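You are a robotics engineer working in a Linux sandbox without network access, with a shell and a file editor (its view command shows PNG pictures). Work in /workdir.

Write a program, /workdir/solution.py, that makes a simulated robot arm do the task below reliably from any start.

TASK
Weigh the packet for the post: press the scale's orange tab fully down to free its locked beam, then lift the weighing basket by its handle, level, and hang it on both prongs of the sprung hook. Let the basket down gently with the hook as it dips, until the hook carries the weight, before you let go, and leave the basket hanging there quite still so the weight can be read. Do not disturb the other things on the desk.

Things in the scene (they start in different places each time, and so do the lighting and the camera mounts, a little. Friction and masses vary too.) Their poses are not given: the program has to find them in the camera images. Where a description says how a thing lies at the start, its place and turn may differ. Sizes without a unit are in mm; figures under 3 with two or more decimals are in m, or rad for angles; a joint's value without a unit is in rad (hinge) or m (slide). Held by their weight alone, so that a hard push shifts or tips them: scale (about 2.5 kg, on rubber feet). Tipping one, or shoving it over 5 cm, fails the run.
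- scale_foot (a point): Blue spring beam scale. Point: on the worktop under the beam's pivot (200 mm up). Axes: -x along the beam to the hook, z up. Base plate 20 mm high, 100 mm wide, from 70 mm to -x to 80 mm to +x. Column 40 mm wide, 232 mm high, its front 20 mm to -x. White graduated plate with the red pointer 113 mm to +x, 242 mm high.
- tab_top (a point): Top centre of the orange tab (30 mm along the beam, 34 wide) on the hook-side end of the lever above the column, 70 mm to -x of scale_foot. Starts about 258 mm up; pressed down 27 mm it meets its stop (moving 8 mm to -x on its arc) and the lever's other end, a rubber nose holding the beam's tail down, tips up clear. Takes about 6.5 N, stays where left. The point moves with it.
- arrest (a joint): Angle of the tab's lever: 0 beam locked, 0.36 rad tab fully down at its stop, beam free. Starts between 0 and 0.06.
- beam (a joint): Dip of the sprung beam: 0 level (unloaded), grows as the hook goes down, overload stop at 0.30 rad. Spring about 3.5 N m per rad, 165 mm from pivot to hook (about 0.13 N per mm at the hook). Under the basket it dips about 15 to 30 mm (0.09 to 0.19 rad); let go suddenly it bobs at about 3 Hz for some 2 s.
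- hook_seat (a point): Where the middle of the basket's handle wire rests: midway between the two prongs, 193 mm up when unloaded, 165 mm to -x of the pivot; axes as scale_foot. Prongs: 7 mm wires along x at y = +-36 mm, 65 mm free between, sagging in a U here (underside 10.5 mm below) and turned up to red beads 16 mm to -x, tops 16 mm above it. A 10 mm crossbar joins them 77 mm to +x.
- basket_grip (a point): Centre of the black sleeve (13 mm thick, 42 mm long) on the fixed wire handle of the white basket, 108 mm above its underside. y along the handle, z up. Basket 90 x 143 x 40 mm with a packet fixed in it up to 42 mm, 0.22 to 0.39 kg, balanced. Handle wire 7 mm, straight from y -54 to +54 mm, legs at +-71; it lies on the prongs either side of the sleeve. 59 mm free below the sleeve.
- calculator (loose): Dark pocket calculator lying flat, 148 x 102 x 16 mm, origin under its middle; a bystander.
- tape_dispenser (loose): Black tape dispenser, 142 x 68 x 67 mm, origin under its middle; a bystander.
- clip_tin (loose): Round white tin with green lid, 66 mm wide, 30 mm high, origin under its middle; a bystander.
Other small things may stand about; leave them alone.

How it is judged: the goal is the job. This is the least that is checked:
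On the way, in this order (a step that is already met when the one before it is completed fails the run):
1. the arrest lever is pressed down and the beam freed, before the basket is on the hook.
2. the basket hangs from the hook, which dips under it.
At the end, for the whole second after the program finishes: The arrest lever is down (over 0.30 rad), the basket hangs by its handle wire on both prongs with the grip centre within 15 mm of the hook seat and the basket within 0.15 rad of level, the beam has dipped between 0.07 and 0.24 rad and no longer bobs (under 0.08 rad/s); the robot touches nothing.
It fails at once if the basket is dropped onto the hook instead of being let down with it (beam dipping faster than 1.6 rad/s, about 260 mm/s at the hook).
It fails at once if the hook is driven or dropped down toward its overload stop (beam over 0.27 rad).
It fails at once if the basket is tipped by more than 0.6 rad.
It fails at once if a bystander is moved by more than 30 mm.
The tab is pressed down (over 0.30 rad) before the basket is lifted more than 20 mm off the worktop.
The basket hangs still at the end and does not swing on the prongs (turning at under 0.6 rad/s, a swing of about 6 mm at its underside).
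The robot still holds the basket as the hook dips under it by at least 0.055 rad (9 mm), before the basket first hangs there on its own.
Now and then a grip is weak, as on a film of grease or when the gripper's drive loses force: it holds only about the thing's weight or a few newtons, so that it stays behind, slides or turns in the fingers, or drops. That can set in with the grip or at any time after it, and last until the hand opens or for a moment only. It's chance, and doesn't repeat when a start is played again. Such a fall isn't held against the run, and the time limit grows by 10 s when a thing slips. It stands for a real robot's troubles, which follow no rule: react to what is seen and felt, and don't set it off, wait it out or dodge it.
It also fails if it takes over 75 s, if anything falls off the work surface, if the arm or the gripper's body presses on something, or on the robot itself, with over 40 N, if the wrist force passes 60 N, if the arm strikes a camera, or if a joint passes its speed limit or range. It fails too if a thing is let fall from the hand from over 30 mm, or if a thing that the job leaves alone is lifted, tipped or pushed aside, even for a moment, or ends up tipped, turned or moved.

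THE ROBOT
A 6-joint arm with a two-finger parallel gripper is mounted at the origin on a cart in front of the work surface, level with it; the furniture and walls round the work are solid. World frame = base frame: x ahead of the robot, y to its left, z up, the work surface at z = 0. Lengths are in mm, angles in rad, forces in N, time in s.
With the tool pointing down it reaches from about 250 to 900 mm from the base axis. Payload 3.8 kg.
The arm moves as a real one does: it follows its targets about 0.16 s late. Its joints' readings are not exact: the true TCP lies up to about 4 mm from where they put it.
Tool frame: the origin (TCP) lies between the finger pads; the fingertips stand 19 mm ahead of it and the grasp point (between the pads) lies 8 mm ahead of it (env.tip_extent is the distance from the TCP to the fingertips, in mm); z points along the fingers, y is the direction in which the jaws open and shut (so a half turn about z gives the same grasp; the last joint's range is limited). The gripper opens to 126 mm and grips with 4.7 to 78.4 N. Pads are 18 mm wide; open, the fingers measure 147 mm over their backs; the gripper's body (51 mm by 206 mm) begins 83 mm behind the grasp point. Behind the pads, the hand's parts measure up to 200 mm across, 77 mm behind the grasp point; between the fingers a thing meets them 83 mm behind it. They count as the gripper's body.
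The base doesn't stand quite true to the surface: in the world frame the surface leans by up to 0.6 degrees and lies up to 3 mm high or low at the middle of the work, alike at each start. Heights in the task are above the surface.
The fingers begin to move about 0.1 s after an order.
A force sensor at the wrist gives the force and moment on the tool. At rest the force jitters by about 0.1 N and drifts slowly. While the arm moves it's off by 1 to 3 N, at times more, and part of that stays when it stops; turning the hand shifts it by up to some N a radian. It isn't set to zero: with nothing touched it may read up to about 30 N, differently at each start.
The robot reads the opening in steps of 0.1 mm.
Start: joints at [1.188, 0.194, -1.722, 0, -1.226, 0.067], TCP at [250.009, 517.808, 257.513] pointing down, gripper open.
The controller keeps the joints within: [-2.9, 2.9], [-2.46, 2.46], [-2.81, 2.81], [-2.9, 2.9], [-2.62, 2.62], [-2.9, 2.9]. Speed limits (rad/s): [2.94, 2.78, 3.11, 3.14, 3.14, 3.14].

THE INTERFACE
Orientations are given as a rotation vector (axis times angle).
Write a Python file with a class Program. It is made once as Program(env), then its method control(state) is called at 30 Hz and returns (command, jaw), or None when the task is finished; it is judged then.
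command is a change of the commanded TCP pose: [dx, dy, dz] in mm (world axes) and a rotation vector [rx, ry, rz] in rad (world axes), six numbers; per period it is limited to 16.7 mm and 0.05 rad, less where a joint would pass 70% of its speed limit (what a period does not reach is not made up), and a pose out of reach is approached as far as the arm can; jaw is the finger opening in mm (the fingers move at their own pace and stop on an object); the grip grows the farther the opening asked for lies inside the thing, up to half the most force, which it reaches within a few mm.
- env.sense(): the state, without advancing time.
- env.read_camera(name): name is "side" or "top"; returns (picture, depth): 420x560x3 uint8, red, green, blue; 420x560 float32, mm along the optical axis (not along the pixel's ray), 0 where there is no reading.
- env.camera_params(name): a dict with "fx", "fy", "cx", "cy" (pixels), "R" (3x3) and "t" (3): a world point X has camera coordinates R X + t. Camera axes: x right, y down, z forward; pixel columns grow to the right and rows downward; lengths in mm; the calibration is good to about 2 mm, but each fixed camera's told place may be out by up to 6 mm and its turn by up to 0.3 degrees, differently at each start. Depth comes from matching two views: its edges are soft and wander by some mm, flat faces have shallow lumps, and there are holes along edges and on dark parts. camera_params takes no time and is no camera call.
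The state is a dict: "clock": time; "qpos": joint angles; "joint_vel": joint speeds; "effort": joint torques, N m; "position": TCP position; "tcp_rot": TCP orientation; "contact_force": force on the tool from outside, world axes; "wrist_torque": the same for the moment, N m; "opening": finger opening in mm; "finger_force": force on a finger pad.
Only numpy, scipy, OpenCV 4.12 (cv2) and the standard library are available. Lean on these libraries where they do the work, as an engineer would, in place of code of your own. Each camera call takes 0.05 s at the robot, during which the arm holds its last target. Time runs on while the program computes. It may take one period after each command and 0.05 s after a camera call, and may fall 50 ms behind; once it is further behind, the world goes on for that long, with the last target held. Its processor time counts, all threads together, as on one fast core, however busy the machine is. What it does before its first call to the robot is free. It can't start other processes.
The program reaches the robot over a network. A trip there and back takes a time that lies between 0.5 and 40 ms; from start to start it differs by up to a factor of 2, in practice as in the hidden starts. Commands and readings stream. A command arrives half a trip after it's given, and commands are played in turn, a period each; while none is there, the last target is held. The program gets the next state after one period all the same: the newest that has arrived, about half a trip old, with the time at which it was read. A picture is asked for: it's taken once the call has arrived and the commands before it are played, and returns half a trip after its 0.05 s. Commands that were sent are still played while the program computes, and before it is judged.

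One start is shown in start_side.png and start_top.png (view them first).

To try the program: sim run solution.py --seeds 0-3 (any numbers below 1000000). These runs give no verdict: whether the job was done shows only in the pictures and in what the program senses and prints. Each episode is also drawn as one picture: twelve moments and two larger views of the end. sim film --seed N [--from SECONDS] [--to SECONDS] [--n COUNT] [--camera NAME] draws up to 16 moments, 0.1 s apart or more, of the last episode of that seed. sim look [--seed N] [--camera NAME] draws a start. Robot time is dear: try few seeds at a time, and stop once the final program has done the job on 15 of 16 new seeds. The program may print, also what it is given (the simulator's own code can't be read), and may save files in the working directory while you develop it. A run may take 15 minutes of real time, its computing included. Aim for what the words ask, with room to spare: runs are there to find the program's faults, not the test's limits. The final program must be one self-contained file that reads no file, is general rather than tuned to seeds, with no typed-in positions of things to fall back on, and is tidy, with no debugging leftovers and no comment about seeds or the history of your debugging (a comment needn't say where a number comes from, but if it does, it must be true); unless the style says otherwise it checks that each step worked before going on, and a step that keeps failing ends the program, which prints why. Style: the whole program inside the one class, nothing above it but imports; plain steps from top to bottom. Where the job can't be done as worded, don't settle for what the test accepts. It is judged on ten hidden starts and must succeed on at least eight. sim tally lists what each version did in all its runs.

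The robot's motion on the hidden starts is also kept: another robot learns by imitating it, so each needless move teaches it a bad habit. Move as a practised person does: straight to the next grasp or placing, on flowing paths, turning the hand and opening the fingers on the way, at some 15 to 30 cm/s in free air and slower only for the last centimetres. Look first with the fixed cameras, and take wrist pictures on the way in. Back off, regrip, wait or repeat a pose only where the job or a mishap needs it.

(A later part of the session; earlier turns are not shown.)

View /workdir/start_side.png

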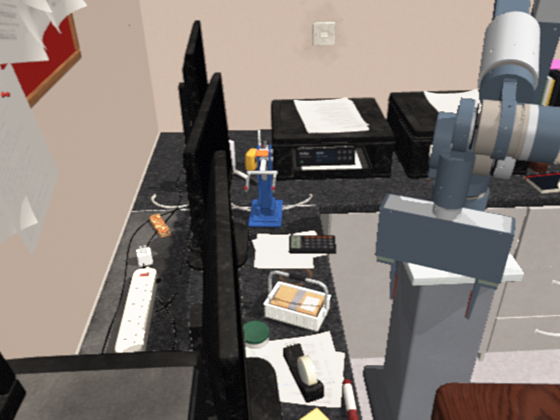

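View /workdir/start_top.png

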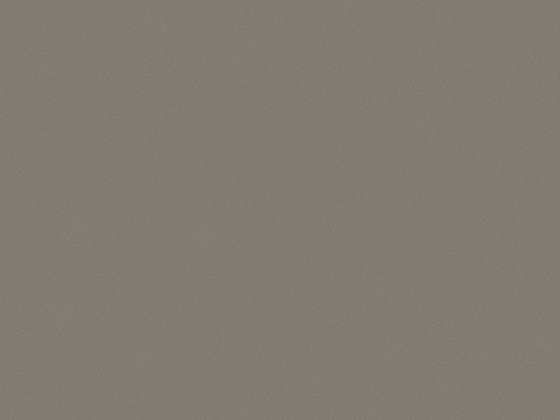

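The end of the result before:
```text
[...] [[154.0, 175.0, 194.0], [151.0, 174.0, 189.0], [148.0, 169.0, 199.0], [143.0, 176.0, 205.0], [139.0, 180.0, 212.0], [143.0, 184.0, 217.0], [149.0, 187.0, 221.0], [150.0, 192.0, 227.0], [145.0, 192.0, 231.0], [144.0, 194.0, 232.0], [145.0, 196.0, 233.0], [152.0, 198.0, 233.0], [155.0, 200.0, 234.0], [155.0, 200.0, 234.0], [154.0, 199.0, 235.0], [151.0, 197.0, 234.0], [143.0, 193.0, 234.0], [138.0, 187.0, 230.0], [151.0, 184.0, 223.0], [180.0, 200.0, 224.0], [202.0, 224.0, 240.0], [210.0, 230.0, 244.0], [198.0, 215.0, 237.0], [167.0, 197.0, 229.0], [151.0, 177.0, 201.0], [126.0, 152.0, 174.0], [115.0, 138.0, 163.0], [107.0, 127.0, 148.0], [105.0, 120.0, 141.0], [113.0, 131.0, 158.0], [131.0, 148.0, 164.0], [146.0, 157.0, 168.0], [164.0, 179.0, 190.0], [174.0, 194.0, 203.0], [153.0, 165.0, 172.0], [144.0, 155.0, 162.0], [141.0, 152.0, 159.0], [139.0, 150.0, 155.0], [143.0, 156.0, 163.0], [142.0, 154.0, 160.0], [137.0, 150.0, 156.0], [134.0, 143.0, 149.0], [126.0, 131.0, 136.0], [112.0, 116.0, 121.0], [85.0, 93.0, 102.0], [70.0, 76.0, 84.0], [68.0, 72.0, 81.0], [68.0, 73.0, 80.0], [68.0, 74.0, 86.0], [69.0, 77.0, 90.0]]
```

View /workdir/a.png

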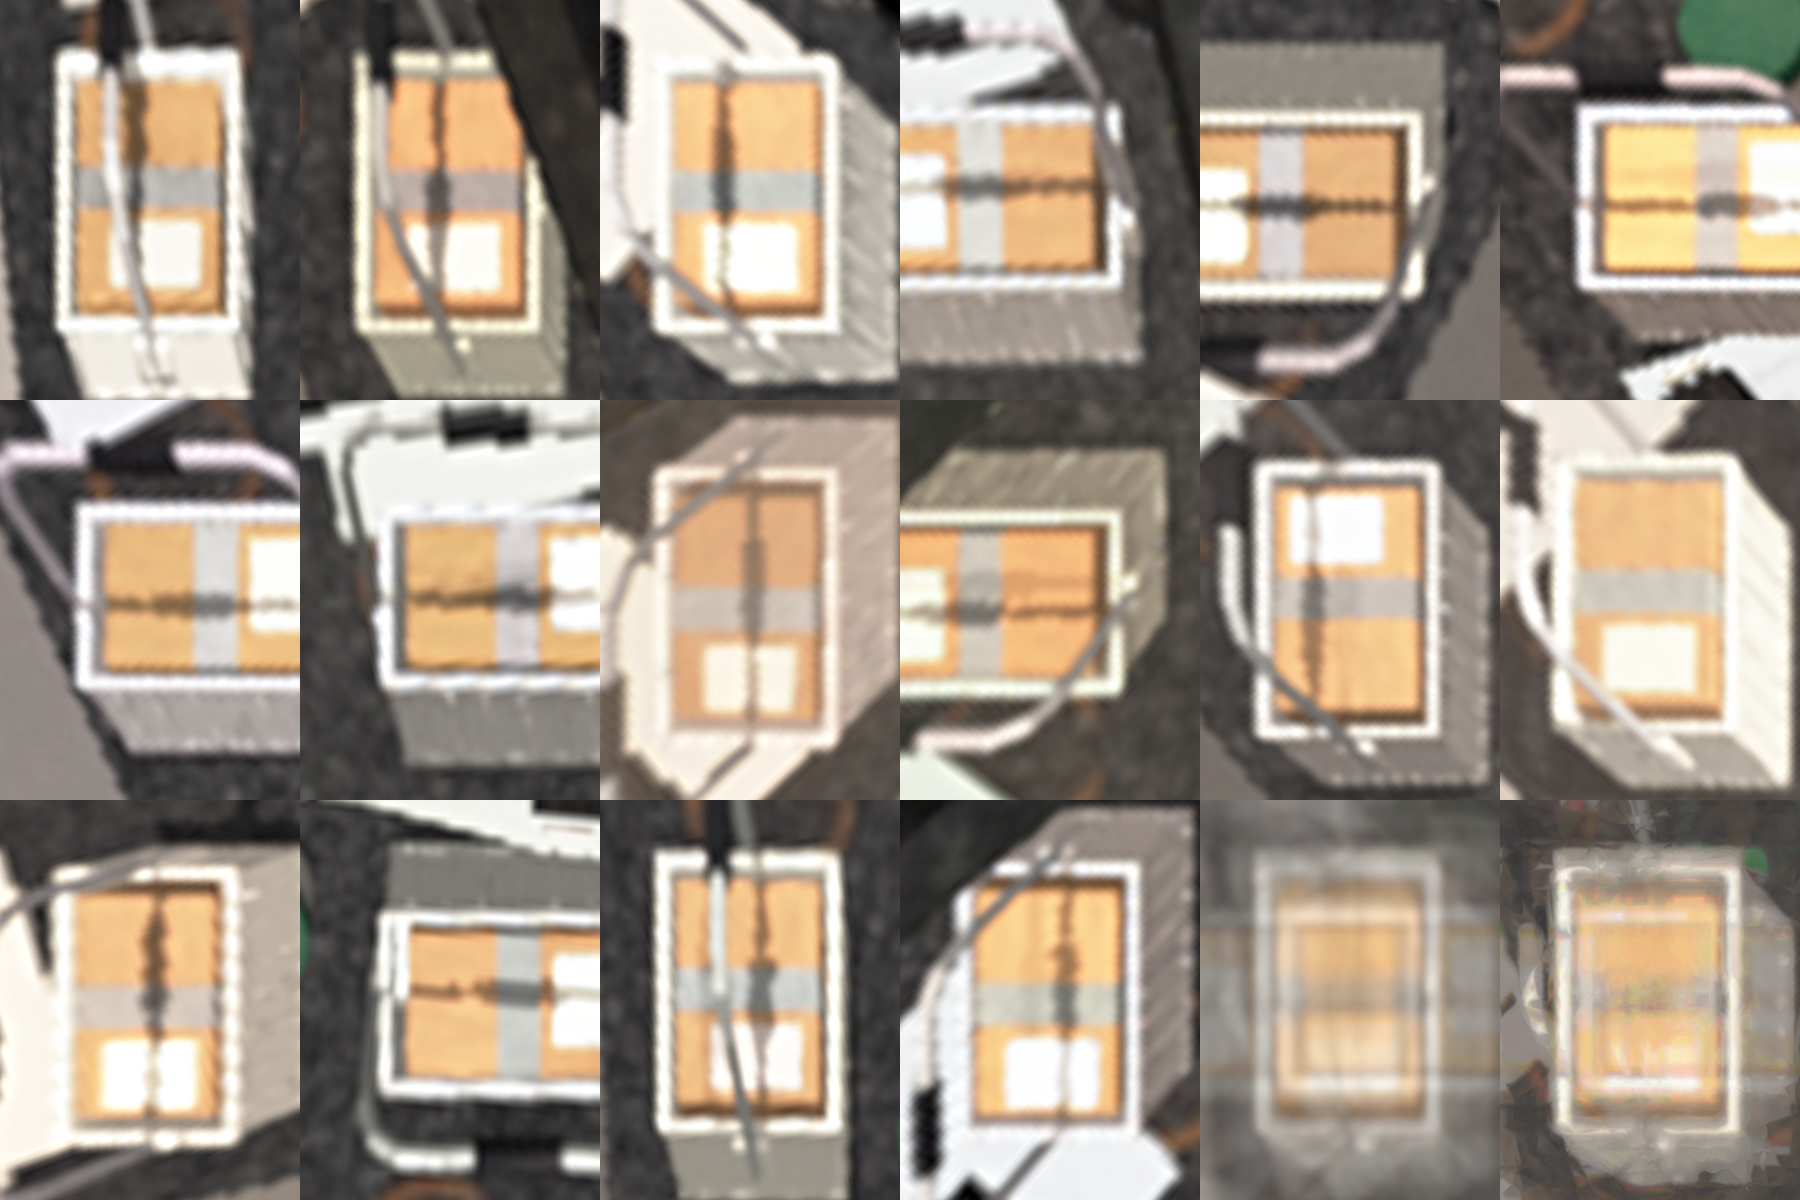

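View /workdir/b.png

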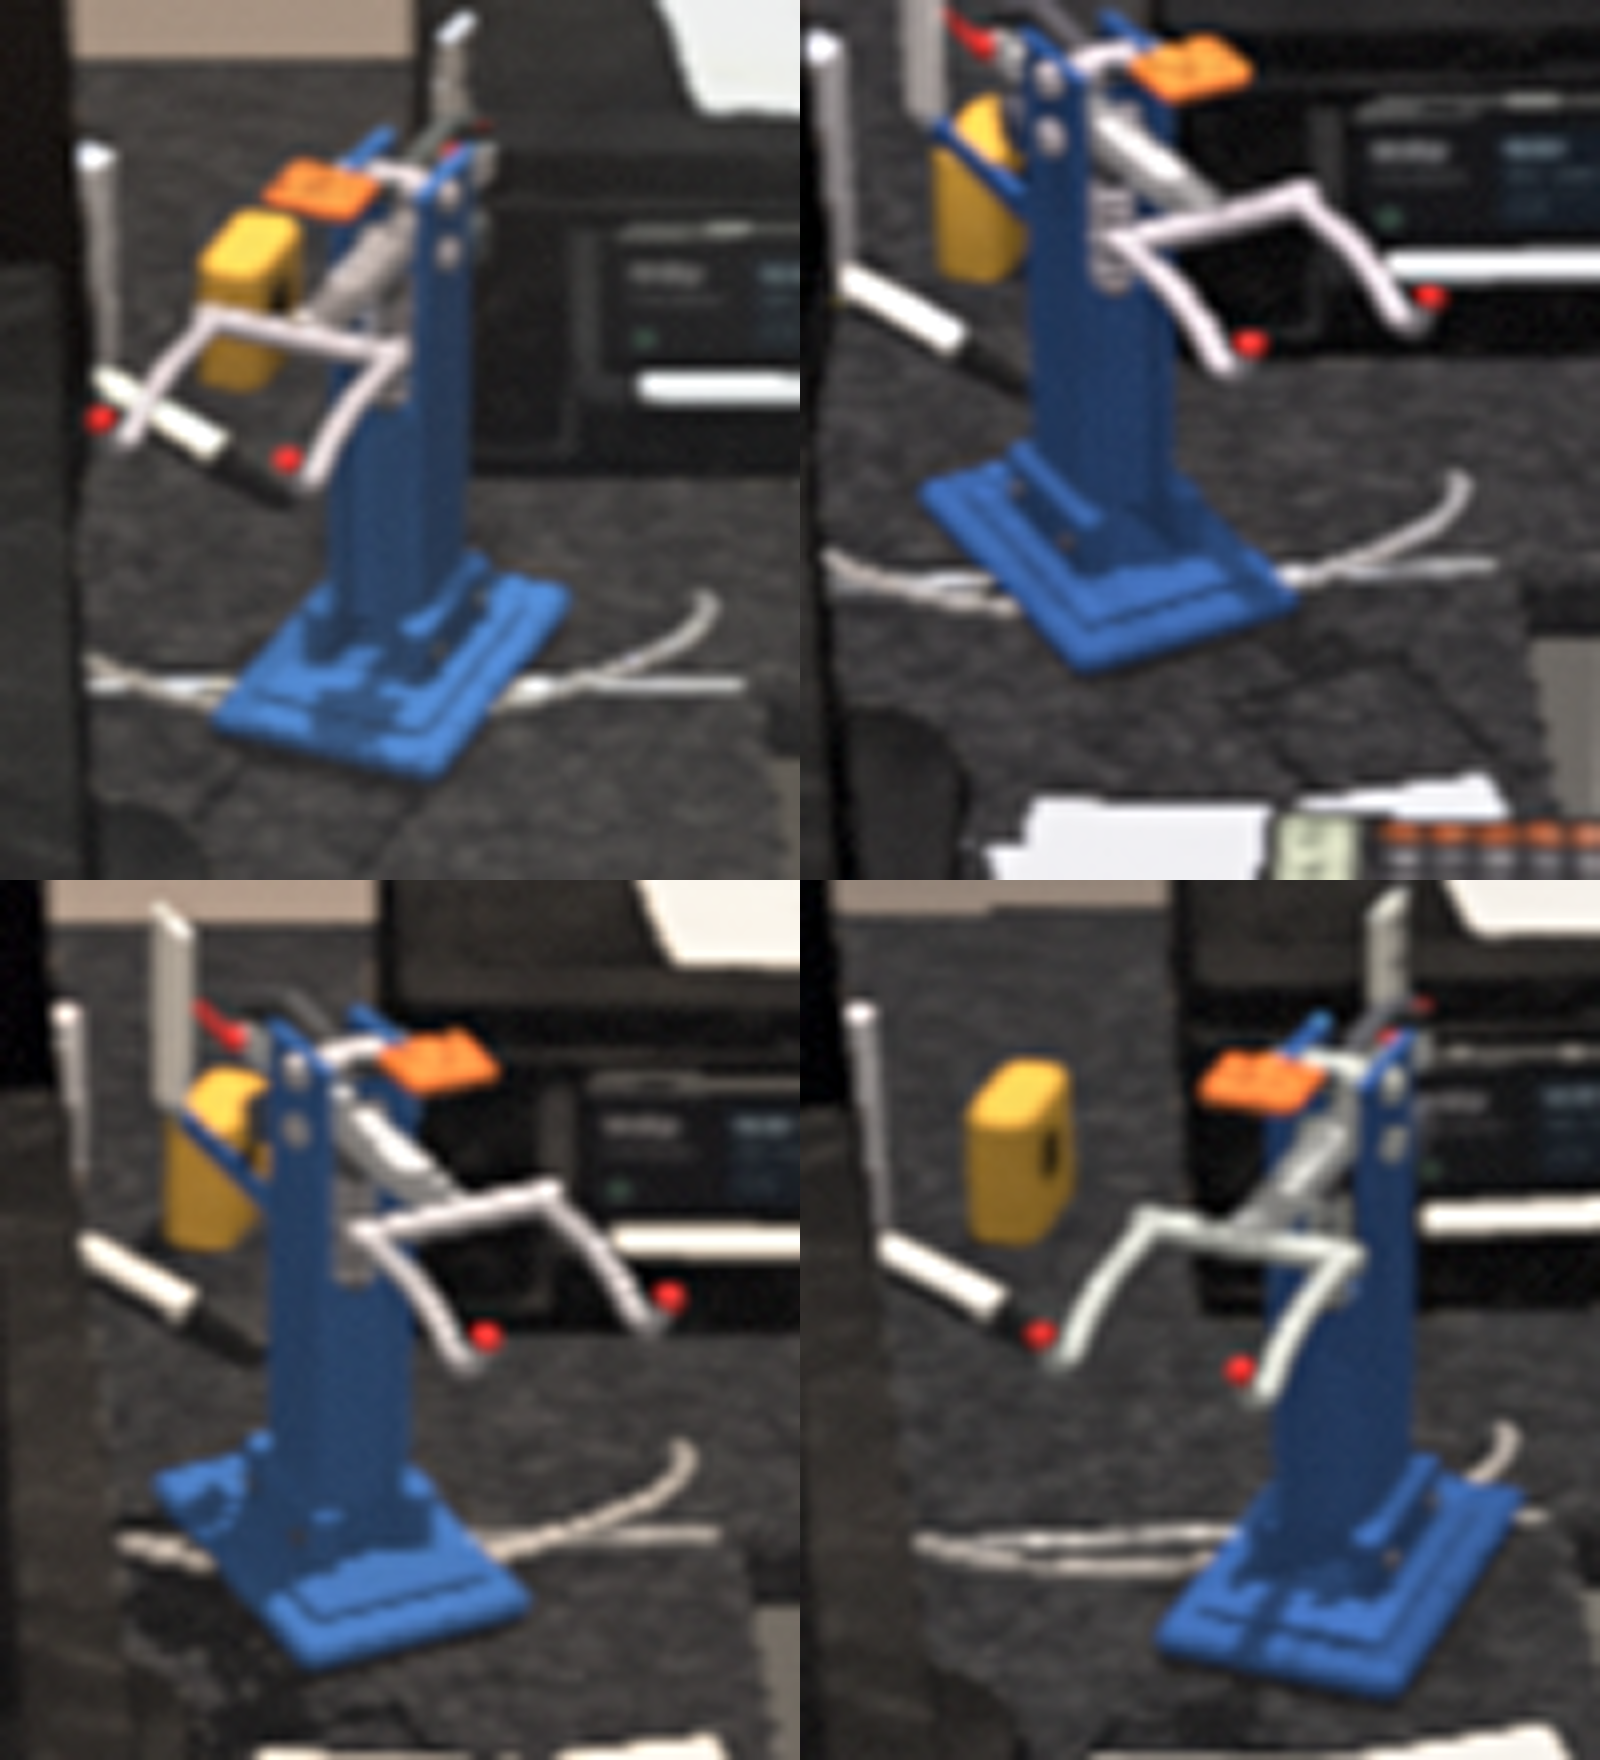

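```bash
cd /workdir; cat > perc.py <<'E'
import cv2
import numpy as np
from scipy import ndimage, optimize
from scipy.interpolate import BSpline
from scipy.spatial import cKDTree
from scipy.spatial.transform import Rotation


class Program:
    DT = 1 / 30
    def __init__(self, env):
        self.env = env
        self.steps = self.job()

    def control(self, state):
        self.state = state
        return next(self.steps, None)

    @staticmethod
    def turn(yaw):
        c, s = np.cos(yaw), np.sin(yaw)
        return np.array([[c, -s, 0], [s, c, 0], [0, 0, 1]])

    def project(self, points):
        c = np.asarray(points) @ self.cam_R.T + self.cam_t
        return c[..., :2] / c[..., 2:] * self.focal + self.centre

    def unproject(self, pixels, depth):
        flat = (pixels - self.centre) / self.focal
        c = np.concatenate([flat, np.ones_like(flat[..., :1])], -1) * depth[..., None]
        return (c - self.cam_t) @ self.cam_R

    def at_height(self, pixels, z):
        pixels = np.asarray(pixels, float)
        eye = -self.cam_t @ self.cam_R
        ray = self.unproject(pixels, np.ones(pixels.shape[:-1])) - eye
        return eye + ray * (z - eye[2]) / ray[..., 2:]

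    @staticmethod
    def sample(channel, pixels):
        return ndimage.map_coordinates(channel, [pixels[..., 1], pixels[..., 0]], order=1, mode="nearest")

    def set_camera(self):
        p = self.env.camera_params("side")
        self.cam_R, self.cam_t = np.array(p["R"]), np.array(p["t"])
        self.focal, self.centre = np.array([p["fx"], p["fy"]]), np.array([p["cx"], p["cy"]])

    def cloud(self, depth):
        v, u = np.indices(depth.shape)
        return self.unproject(np.dstack([u, v]), np.where(depth > 0, depth, np.nan))

    def find_scale(self, rgb, cloud, desk):
        r, g, b = np.moveaxis(rgb.astype(np.float32), 2, 0)
        height = cloud[..., 2] - desk
        blue = (b - r > 35) & (b > 1.4 * r) & (b > 1.15 * g) & (height > -15) & (height < 250)
        labels, _ = ndimage.label(blue)
        if blue.sum() < 150: return None
        body = labels == np.argmax(np.bincount(labels[blue]))
        rough = np.median(cloud[body & (height > 50) & (height < 130)], axis=0)
        red = np.maximum(r - 1.57 * g + 0.57 * b, 0)
        bead_map = cv2.GaussianBlur(np.maximum(r - g - 1.5 * abs(g - b), 0), (0, 0), 1.5)
        orange = np.clip(np.minimum(r - g - 30, 2 * (g - b) - 30), 0, 40)
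        tab_map = cv2.GaussianBlur(orange, (0, 0), 2)
        marks = np.array([[-181, 36, 204], [-181, -36, 204], [-70, 0, 255]])
        feet = np.mgrid[-24:25:4, -50:31:5, :1].reshape(3, -1).T + [rough[0], rough[1], desk]
        yaws = np.arange(-np.pi, np.pi, 0.03)
        pixels = self.project(np.array([marks @ self.turn(a).T for a in yaws])[:, None] + feet[:, None])
        score = self.sample(bead_map, pixels[..., :2, :]).prod(-1) * self.sample(tab_map, pixels[..., 2, :])
        best = np.unravel_index(score.argmax(), score.shape)
        seen = pixels[best].copy()
        v, u = np.indices(red.shape)
        for spot, weight, size in zip(seen, (red, red, orange), (4, 4, 10)):
            for _ in range(3):
                box = np.s_[round(spot[1]) - size:round(spot[1]) + size + 1, round(spot[0]) - size:round(spot[0]) + size + 1]
                w = np.maximum(weight[box] - 0.2 * weight[box].max(), 0)
                spot[:] = np.average(u[box], weights=w), np.average(v[box], weights=w)
        def misfit(p):
            e = self.project(marks @ self.turn(p[2]).T + [p[0], p[1], desk]) - seen
            return (e * [[1, 1], [1, 1], [1, 0.1]]).ravel()
        fit = optimize.least_squares(misfit, [*feet[best[1], :2], yaws[best[0]]])
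        self.dbg = (score.max(), fit.fun, rough, seen)
        return np.array([*fit.x[:2], desk]), fit.x[2]

    def basket_scorer(self, rgb):
        r, g, b = np.moveaxis(cv2.GaussianBlur(rgb.astype(np.float32), (0, 0), 0.6), 2, 0)
        tan = np.clip((r - b) / (r + 40) * 3 - 0.3, 0, 1)
        white = b / 255
        def outline(hx, hy, z):
            ys, xs = np.linspace(-54, 54, 28), np.linspace(-33, 33, 18)
            return np.array([(s * hx, y, z) for s in (-1, 1) for y in ys] + [(x, s * hy, z) for s in (-1, 1) for x in xs])
        tape = lambda y: np.array([(x, s * y, -66) for s in (-1, 1) for x in np.linspace(-33, 33, 18)])
        tan_in = np.vstack([outline(34.5, 56, -66), tape(13.5)])
        tan_out = np.vstack([outline(39.5, 61, -66), tape(8.5)])
        rim, gap, out = outline(42.5, 67, -68), outline(38, 62, -68), outline(47, 72, -68)
        n, m = len(tan_in), len(rim)
        model = np.vstack([tan_in, tan_out, rim, gap, out])
        def score(R, grip):
            px = self.project(model @ R.T + np.asarray(grip)[..., None, :])
            t, w = self.sample(tan, px[..., :2 * n, :]), self.sample(white, px[..., 2 * n:, :])
            return (t[..., :n] - t[..., n:]).mean(-1) + (w[..., :m] - 0.5 * (w[..., m:2 * m] + w[..., 2 * m:])).mean(-1)
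        return score, tan

    def find_basket(self, rgb, cloud, desk):
        score, tan = self.basket_scorer(rgb)
        r, g, b = np.moveaxis(rgb.astype(np.float32), 2, 0)
        reach = np.hypot(cloud[..., 0], cloud[..., 1])
        packet = (tan > 0.6) & (r > 130) & (b > 0.42 * r) & (g > 0.65 * r) & (abs(cloud[..., 2] - desk - 42) < 20) & (reach > 250) & (reach < 800)
        if packet.sum() < 60: return None
        labels, _ = ndimage.label(ndimage.binary_dilation(packet, iterations=6))
        v, u = np.nonzero(packet & (labels == np.argmax(np.bincount(labels[packet]))))
        top = self.at_height(np.c_[u, v], desk + 42)
        (x, y), _, angle = cv2.minAreaRect(top[:, :2].astype(np.float32))
        grips = np.mgrid[-18:19:3, -18:19:3, :1].reshape(3, -1).T + [x, y, desk + 108]
        yaws = np.radians(angle + np.add.outer([0, 90], [-12, -6, 0, 6, 12]).ravel())
        scores = np.array([score(self.turn(a), grips) for a in yaws])
        i, j = np.unravel_index(scores.argmax(), scores.shape)
        start = np.array([*grips[j, :2], 60 * yaws[i]])
        fit = optimize.minimize(lambda p: -score(self.turn(p[2] / 60), [p[0], p[1], desk + 108]), start, method="Nelder-Mead",
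                                options={"initial_simplex": start + 2 * np.eye(4, 3), "xatol": 0.1, "fatol": 1e-3})
        self.dbg = (-fit.fun, len(u), fit.x[:2]-[x,y])
        return np.array([*fit.x[:2], desk + 108]), fit.x[2] / 60
E
cat > t1.py <<'E'
import pickle,glob,time,numpy as np,cv2
from perc import Program
np.set_printoptions(precision=2,suppress=True,linewidth=200)
class Env:
    def __init__(s,o): s.o=o
    def camera_params(s,n): return s.o[n][1]
Program.job=lambda s:None
T=[];S=[]
for f in sorted(glob.glob('d/a*.pkl')):
    o=pickle.load(open(f,'rb'));P=Program(Env(o));P.set_camera();im,d=o['side'][0]
    W=P.cloud(d);m=(abs(W[...,2])<15)&(W[...,0]>380)&(W[...,0]<600)&(W[...,1]>-330)&(W[...,1]<560);z0=np.median(W[m][:,2])
    t=time.time();foot,a=P.find_scale(im,W,z0);t1=time.time();print(f,foot,round(a,2),round(P.dbg[0]),P.dbg[1],P.dbg[2]-foot,round(t1-t,2))
    g,b=P.find_basket(im,W,z0);print('      ',g,round(b,2),P.dbg,round(time.time()-t1,2))
    gy,gx=np.mgrid[-100:100:.5,-75:75:.5]
    uv=np.float32(P.project(np.dstack([gx,gy,0*gx-67])@P.turn(b).T+g));I=cv2.remap(im,uv[...,0],uv[...,1],cv2.INTER_CUBIC)[...,::-1].copy();T.append(I)
    gy,gx=np.mgrid[-110:110:.5,-75:75:.5]
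    uv=np.float32(P.project(np.dstack([-gy,-gx,0*gx+12])@P.turn(a).T+foot));I=cv2.remap(im,uv[...,0],uv[...,1],cv2.INTER_CUBIC)[...,::-1].copy();cv2.rectangle(I,(50,60),(250,360),(0,255,255));S.append(I)
T.append(np.uint8(np.mean(T,0)));T.append(np.uint8(np.median(T,0)));S+=[np.uint8(np.mean(S,0))]*2
cv2.imwrite('a.png',np.vstack([np.hstack(T[i:i+6]) for i in (0,6,12)]))
cv2.imwrite('b.png',np.vstack([np.hstack(S[i:i+6]) for i in (0,6,12)]))
M=T[-2].astype(int);M=(M+M[::-1,::-1])/2
print(np.c_[np.arange(30,52),M[230:290,210:254:2].mean(0)],np.c_[np.arange(52,74),M[304:348:2,90:120].mean(1)],np.c_[np.arange(5,17),M[210:234:2,90:120].mean(1)])
E
timeout 100 python3 t1.py
```

View /workdir/a.png

View /workdir/b.png

```text
d/a00.pkl [ 463.35 -190.67   -4.65] -1.48 120035 [-0.08  0.07  0.06 -0.07  0.01 -0.05] [-7.62  3.45 78.05] 0.07
       [456.31 260.26 103.35] 0.12 (np.float64(0.6295503973960876), 412, array([-0.36, -4.39])) 0.18
d/a01.pkl [ 446.8  -189.03    0.57] -1.7 149299 [-0.01  0.01  0.   -0.01  0.   -0.04] [-4.61  5.53 91.08] 0.04
       [552.47 262.21 108.57] 0.41 (np.float64(0.5194271802902222), 455, array([ 0.09, -3.56])) 0.13
d/a02.pkl [ 490.34 -222.77    0.23] -1.45 125667 [-0.08 -0.03  0.1   0.02 -0.02 -0.05] [-8.48  2.5  78.38] 0.04
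       [495.8  186.27 108.23] 0.81 (np.float64(0.527545154094696), 389, array([ 1.47, -3.51])) 0.16
d/a03.pkl [ 523.46 -222.33   -1.5 ] -1.95 168357 [-0.3   0.05  0.2  -0.06  0.09 -0.25] [-11.24  11.48  85.85] 0.05
       [505.17 200.07 106.5 ] 1.86 (np.float64(0.664168655872345), 406, array([-0.26, -1.66])) 0.13
d/a04.pkl [ 415.03 -214.93    4.19] -1.65 137008 [ 0.03 -0.01 -0.02  0.03 -0.01 -0.13] [-2.35 11.57 83.98] 0.05
       [469.61 244.43 112.19] 1.09 (np.float64(0.6723996996879578), 465, array([ 0.28, -1.78])) 0.16
d/a05.pkl [ 442.16 -159.      0.67] -1.82 129626 [-0.08  0.07  0.05 -0.07  0.03 -0.09] [ 2.15  6.73 79.1 ] 0.04
       [493.12 333.17 108.67] 2.15 (np.float64(0.800969123840332), 600, array([-0.06, -1.23])) 0.15
d/a06.pkl [ 522.63 -232.31   -3.72] -1.13 193646 [ 0.02  0.04 -0.04 -0.03  0.02 -0.07] [ 5.81  8.17 85.82] 0.05
       [455.22 246.94 104.28] 2.01 (np.float64(0.664885938167572), 467, array([-0.74, -1.43])) 0.15
d/a07.pkl [ 494.01 -168.14    7.44] -1.43 91545 [-0.12 -0.03  0.14  0.03 -0.03 -0.12] [-6.48  4.68 72.94] 0.05
       [501.01 204.99 115.44] 1.71 (np.float64(0.6978476047515869), 435, array([-0.61, -1.53])) 0.15
d/a08.pkl [ 502.01 -205.99   -1.35] -1.77 69720 [ 0.07  0.07 -0.08 -0.05  0.01 -0.17] [-1.83 10.4  74.83] 0.06
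       [495.34 181.84 106.65] 2.23 (np.float64(0.4345248341560364), 361, array([-0.8 , -2.05])) 0.15
d/a09.pkl [ 457.87 -230.07    4.84] -1.91 111412 [-0.07 -0.06  0.08  0.06 -0.   -0.12] [-5.97  9.88 69.75] 0.05
       [526.68 214.08 112.84] 0.85 (np.float64(0.6561309695243835), 482, array([ 0.42, -1.53])) 0.14
d/a10.pkl [ 509.89 -196.07   -5.58] -1.36 69138 [-0.05 -0.08  0.09  0.08 -0.04 -0.05] [ 7.07  4.86 69.97] 0.05
       [470.54 265.19 102.42] 0.7 (np.float64(0.6509312391281128), 495, array([ 0.29, -1.65])) 0.16
d/a11.pkl [ 501.21 -193.82    3.09] -1.85 110983 [-0.16  0.    0.13  0.    0.03 -0.18] [-7.76  9.12 74.99] 0.05
       [496.78 201.71 111.09] 0.71 (np.float64(0.496935099363327), 404, array([ 1.64, -3.35])) 0.15
d/a12.pkl [ 531.22 -194.96    3.68] -1.16 238477 [-0.1   0.01  0.14 -0.01 -0.04 -0.12] [ 0.99  7.23 90.56] 0.05
       [481.65 203.16 111.68] 1.82 (np.float64(0.5929273366928101), 409, array([-0.91, -1.5 ])) 0.15
d/a13.pkl [ 480.51 -228.71    0.16] -1.41 77958 [ 0.13  0.03 -0.17 -0.01  0.03 -0.15] [ 2.51  8.44 79.91] 0.05
       [444.37 313.38 108.16] 1.44 (np.float64(0.7226090431213379), 538, array([-0.2 , -1.26])) 0.15
d/a14.pkl [ 458.26 -174.71    3.8 ] -2.01 173642 [-0.07 -0.12  0.09  0.12 -0.02 -0.11] [-8.99  8.68 82.05] 0.05
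       [445.34 275.37 111.8 ] 0.06 (np.float64(0.7172002196311951), 451, array([-0.44, -2.33])) 0.14
d/a15.pkl [ 548.57 -231.84    1.43] -1.37 115946 [-0.05 -0.05  0.08  0.05 -0.03 -0.05] [-7.12  8.45 72.42] 0.05
       [521.95 169.05 109.43] 2.33 (np.float64(0.6271980404853821), 416, array([ 0.07, -1.47])) 0.15
[[ 30.   140.62 196.41 239.82]
 [ 31.   135.66 192.53 238.3 ]
 [ 32.   130.09 186.54 234.58]
 [ 33.   123.94 177.91 227.53]
 [ 34.   118.63 167.68 216.38]
 [ 35.   117.12 158.83 203.07]
 [ 36.   123.01 155.72 191.85]
 [ 37.   138.47 162.18 188.42]
 [ 38.   162.83 178.96 195.62]
 [ 39.   191.58 202.38 211.33]
 [ 40.   218.09 225.36 229.13]
 [ 41.   236.08 241.28 242.48]
 [ 42.   242.83 247.37 247.91]
 [ 43.   239.73 244.89 246.18]
 [ 44.   226.88 233.93 236.79]
 [ 45.   205.66 214.19 218.96]
 [ 46.   180.28 189.37 195.38]
 [ 47.   156.28 164.98 171.38]
 [ 48.   137.06 144.97 151.53]
 [ 49.   124.07 131.35 137.8 ]
 [ 50.   116.87 123.58 130.03]
 [ 51.   114.11 120.58 127.05]] [[ 52.   138.38 189.72 233.72]
 [ 53.   133.95 182.98 228.42]
 [ 54.   128.52 173.02 217.95]
 [ 55.   122.82 161.17 202.47]
 [ 56.   116.82 148.23 183.67]
 [ 57.   111.75 136.65 165.43]
 [ 58.   109.8  129.48 152.22]
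 [ 59.   112.98 128.92 147.15]
 [ 60.   122.8  136.6  151.52]
 [ 61.   140.17 152.5  165.08]
 [ 62.   164.05 175.25 185.33]
 [ 63.   190.72 200.35 208.03]
 [ 64.   214.1  221.97 227.  ]
 [ 65.   228.9  235.43 238.37]
 [ 66.   234.12 240.05 242.03]
 [ 67.   230.82 237.05 239.37]
 [ 68.   218.07 225.43 229.  ]
 [ 69.   196.15 204.6  209.73]
 [ 70.   170.38 179.22 185.42]
 [ 71.   146.53 154.97 161.55]
 [ 72.   128.57 136.32 142.93]
 [ 73.   117.72 124.9  131.45]] [[  5.   194.25 201.73 207.13]
 [  6.   193.2  201.22 207.78]
 [  7.   190.73 200.55 209.35]
 [  8.   186.18 199.22 212.02]
 [  9.   179.38 197.6  216.02]
 [ 10.   170.62 195.72 220.75]
 [ 11.   160.57 193.73 225.67]
 [ 12.   150.95 192.17 229.78]
 [ 13.   143.48 191.47 233.13]
 [ 14.   138.72 191.82 235.62]
 [ 15.   137.23 192.88 237.  ]
 [ 16.   138.35 194.5  237.93]]
```

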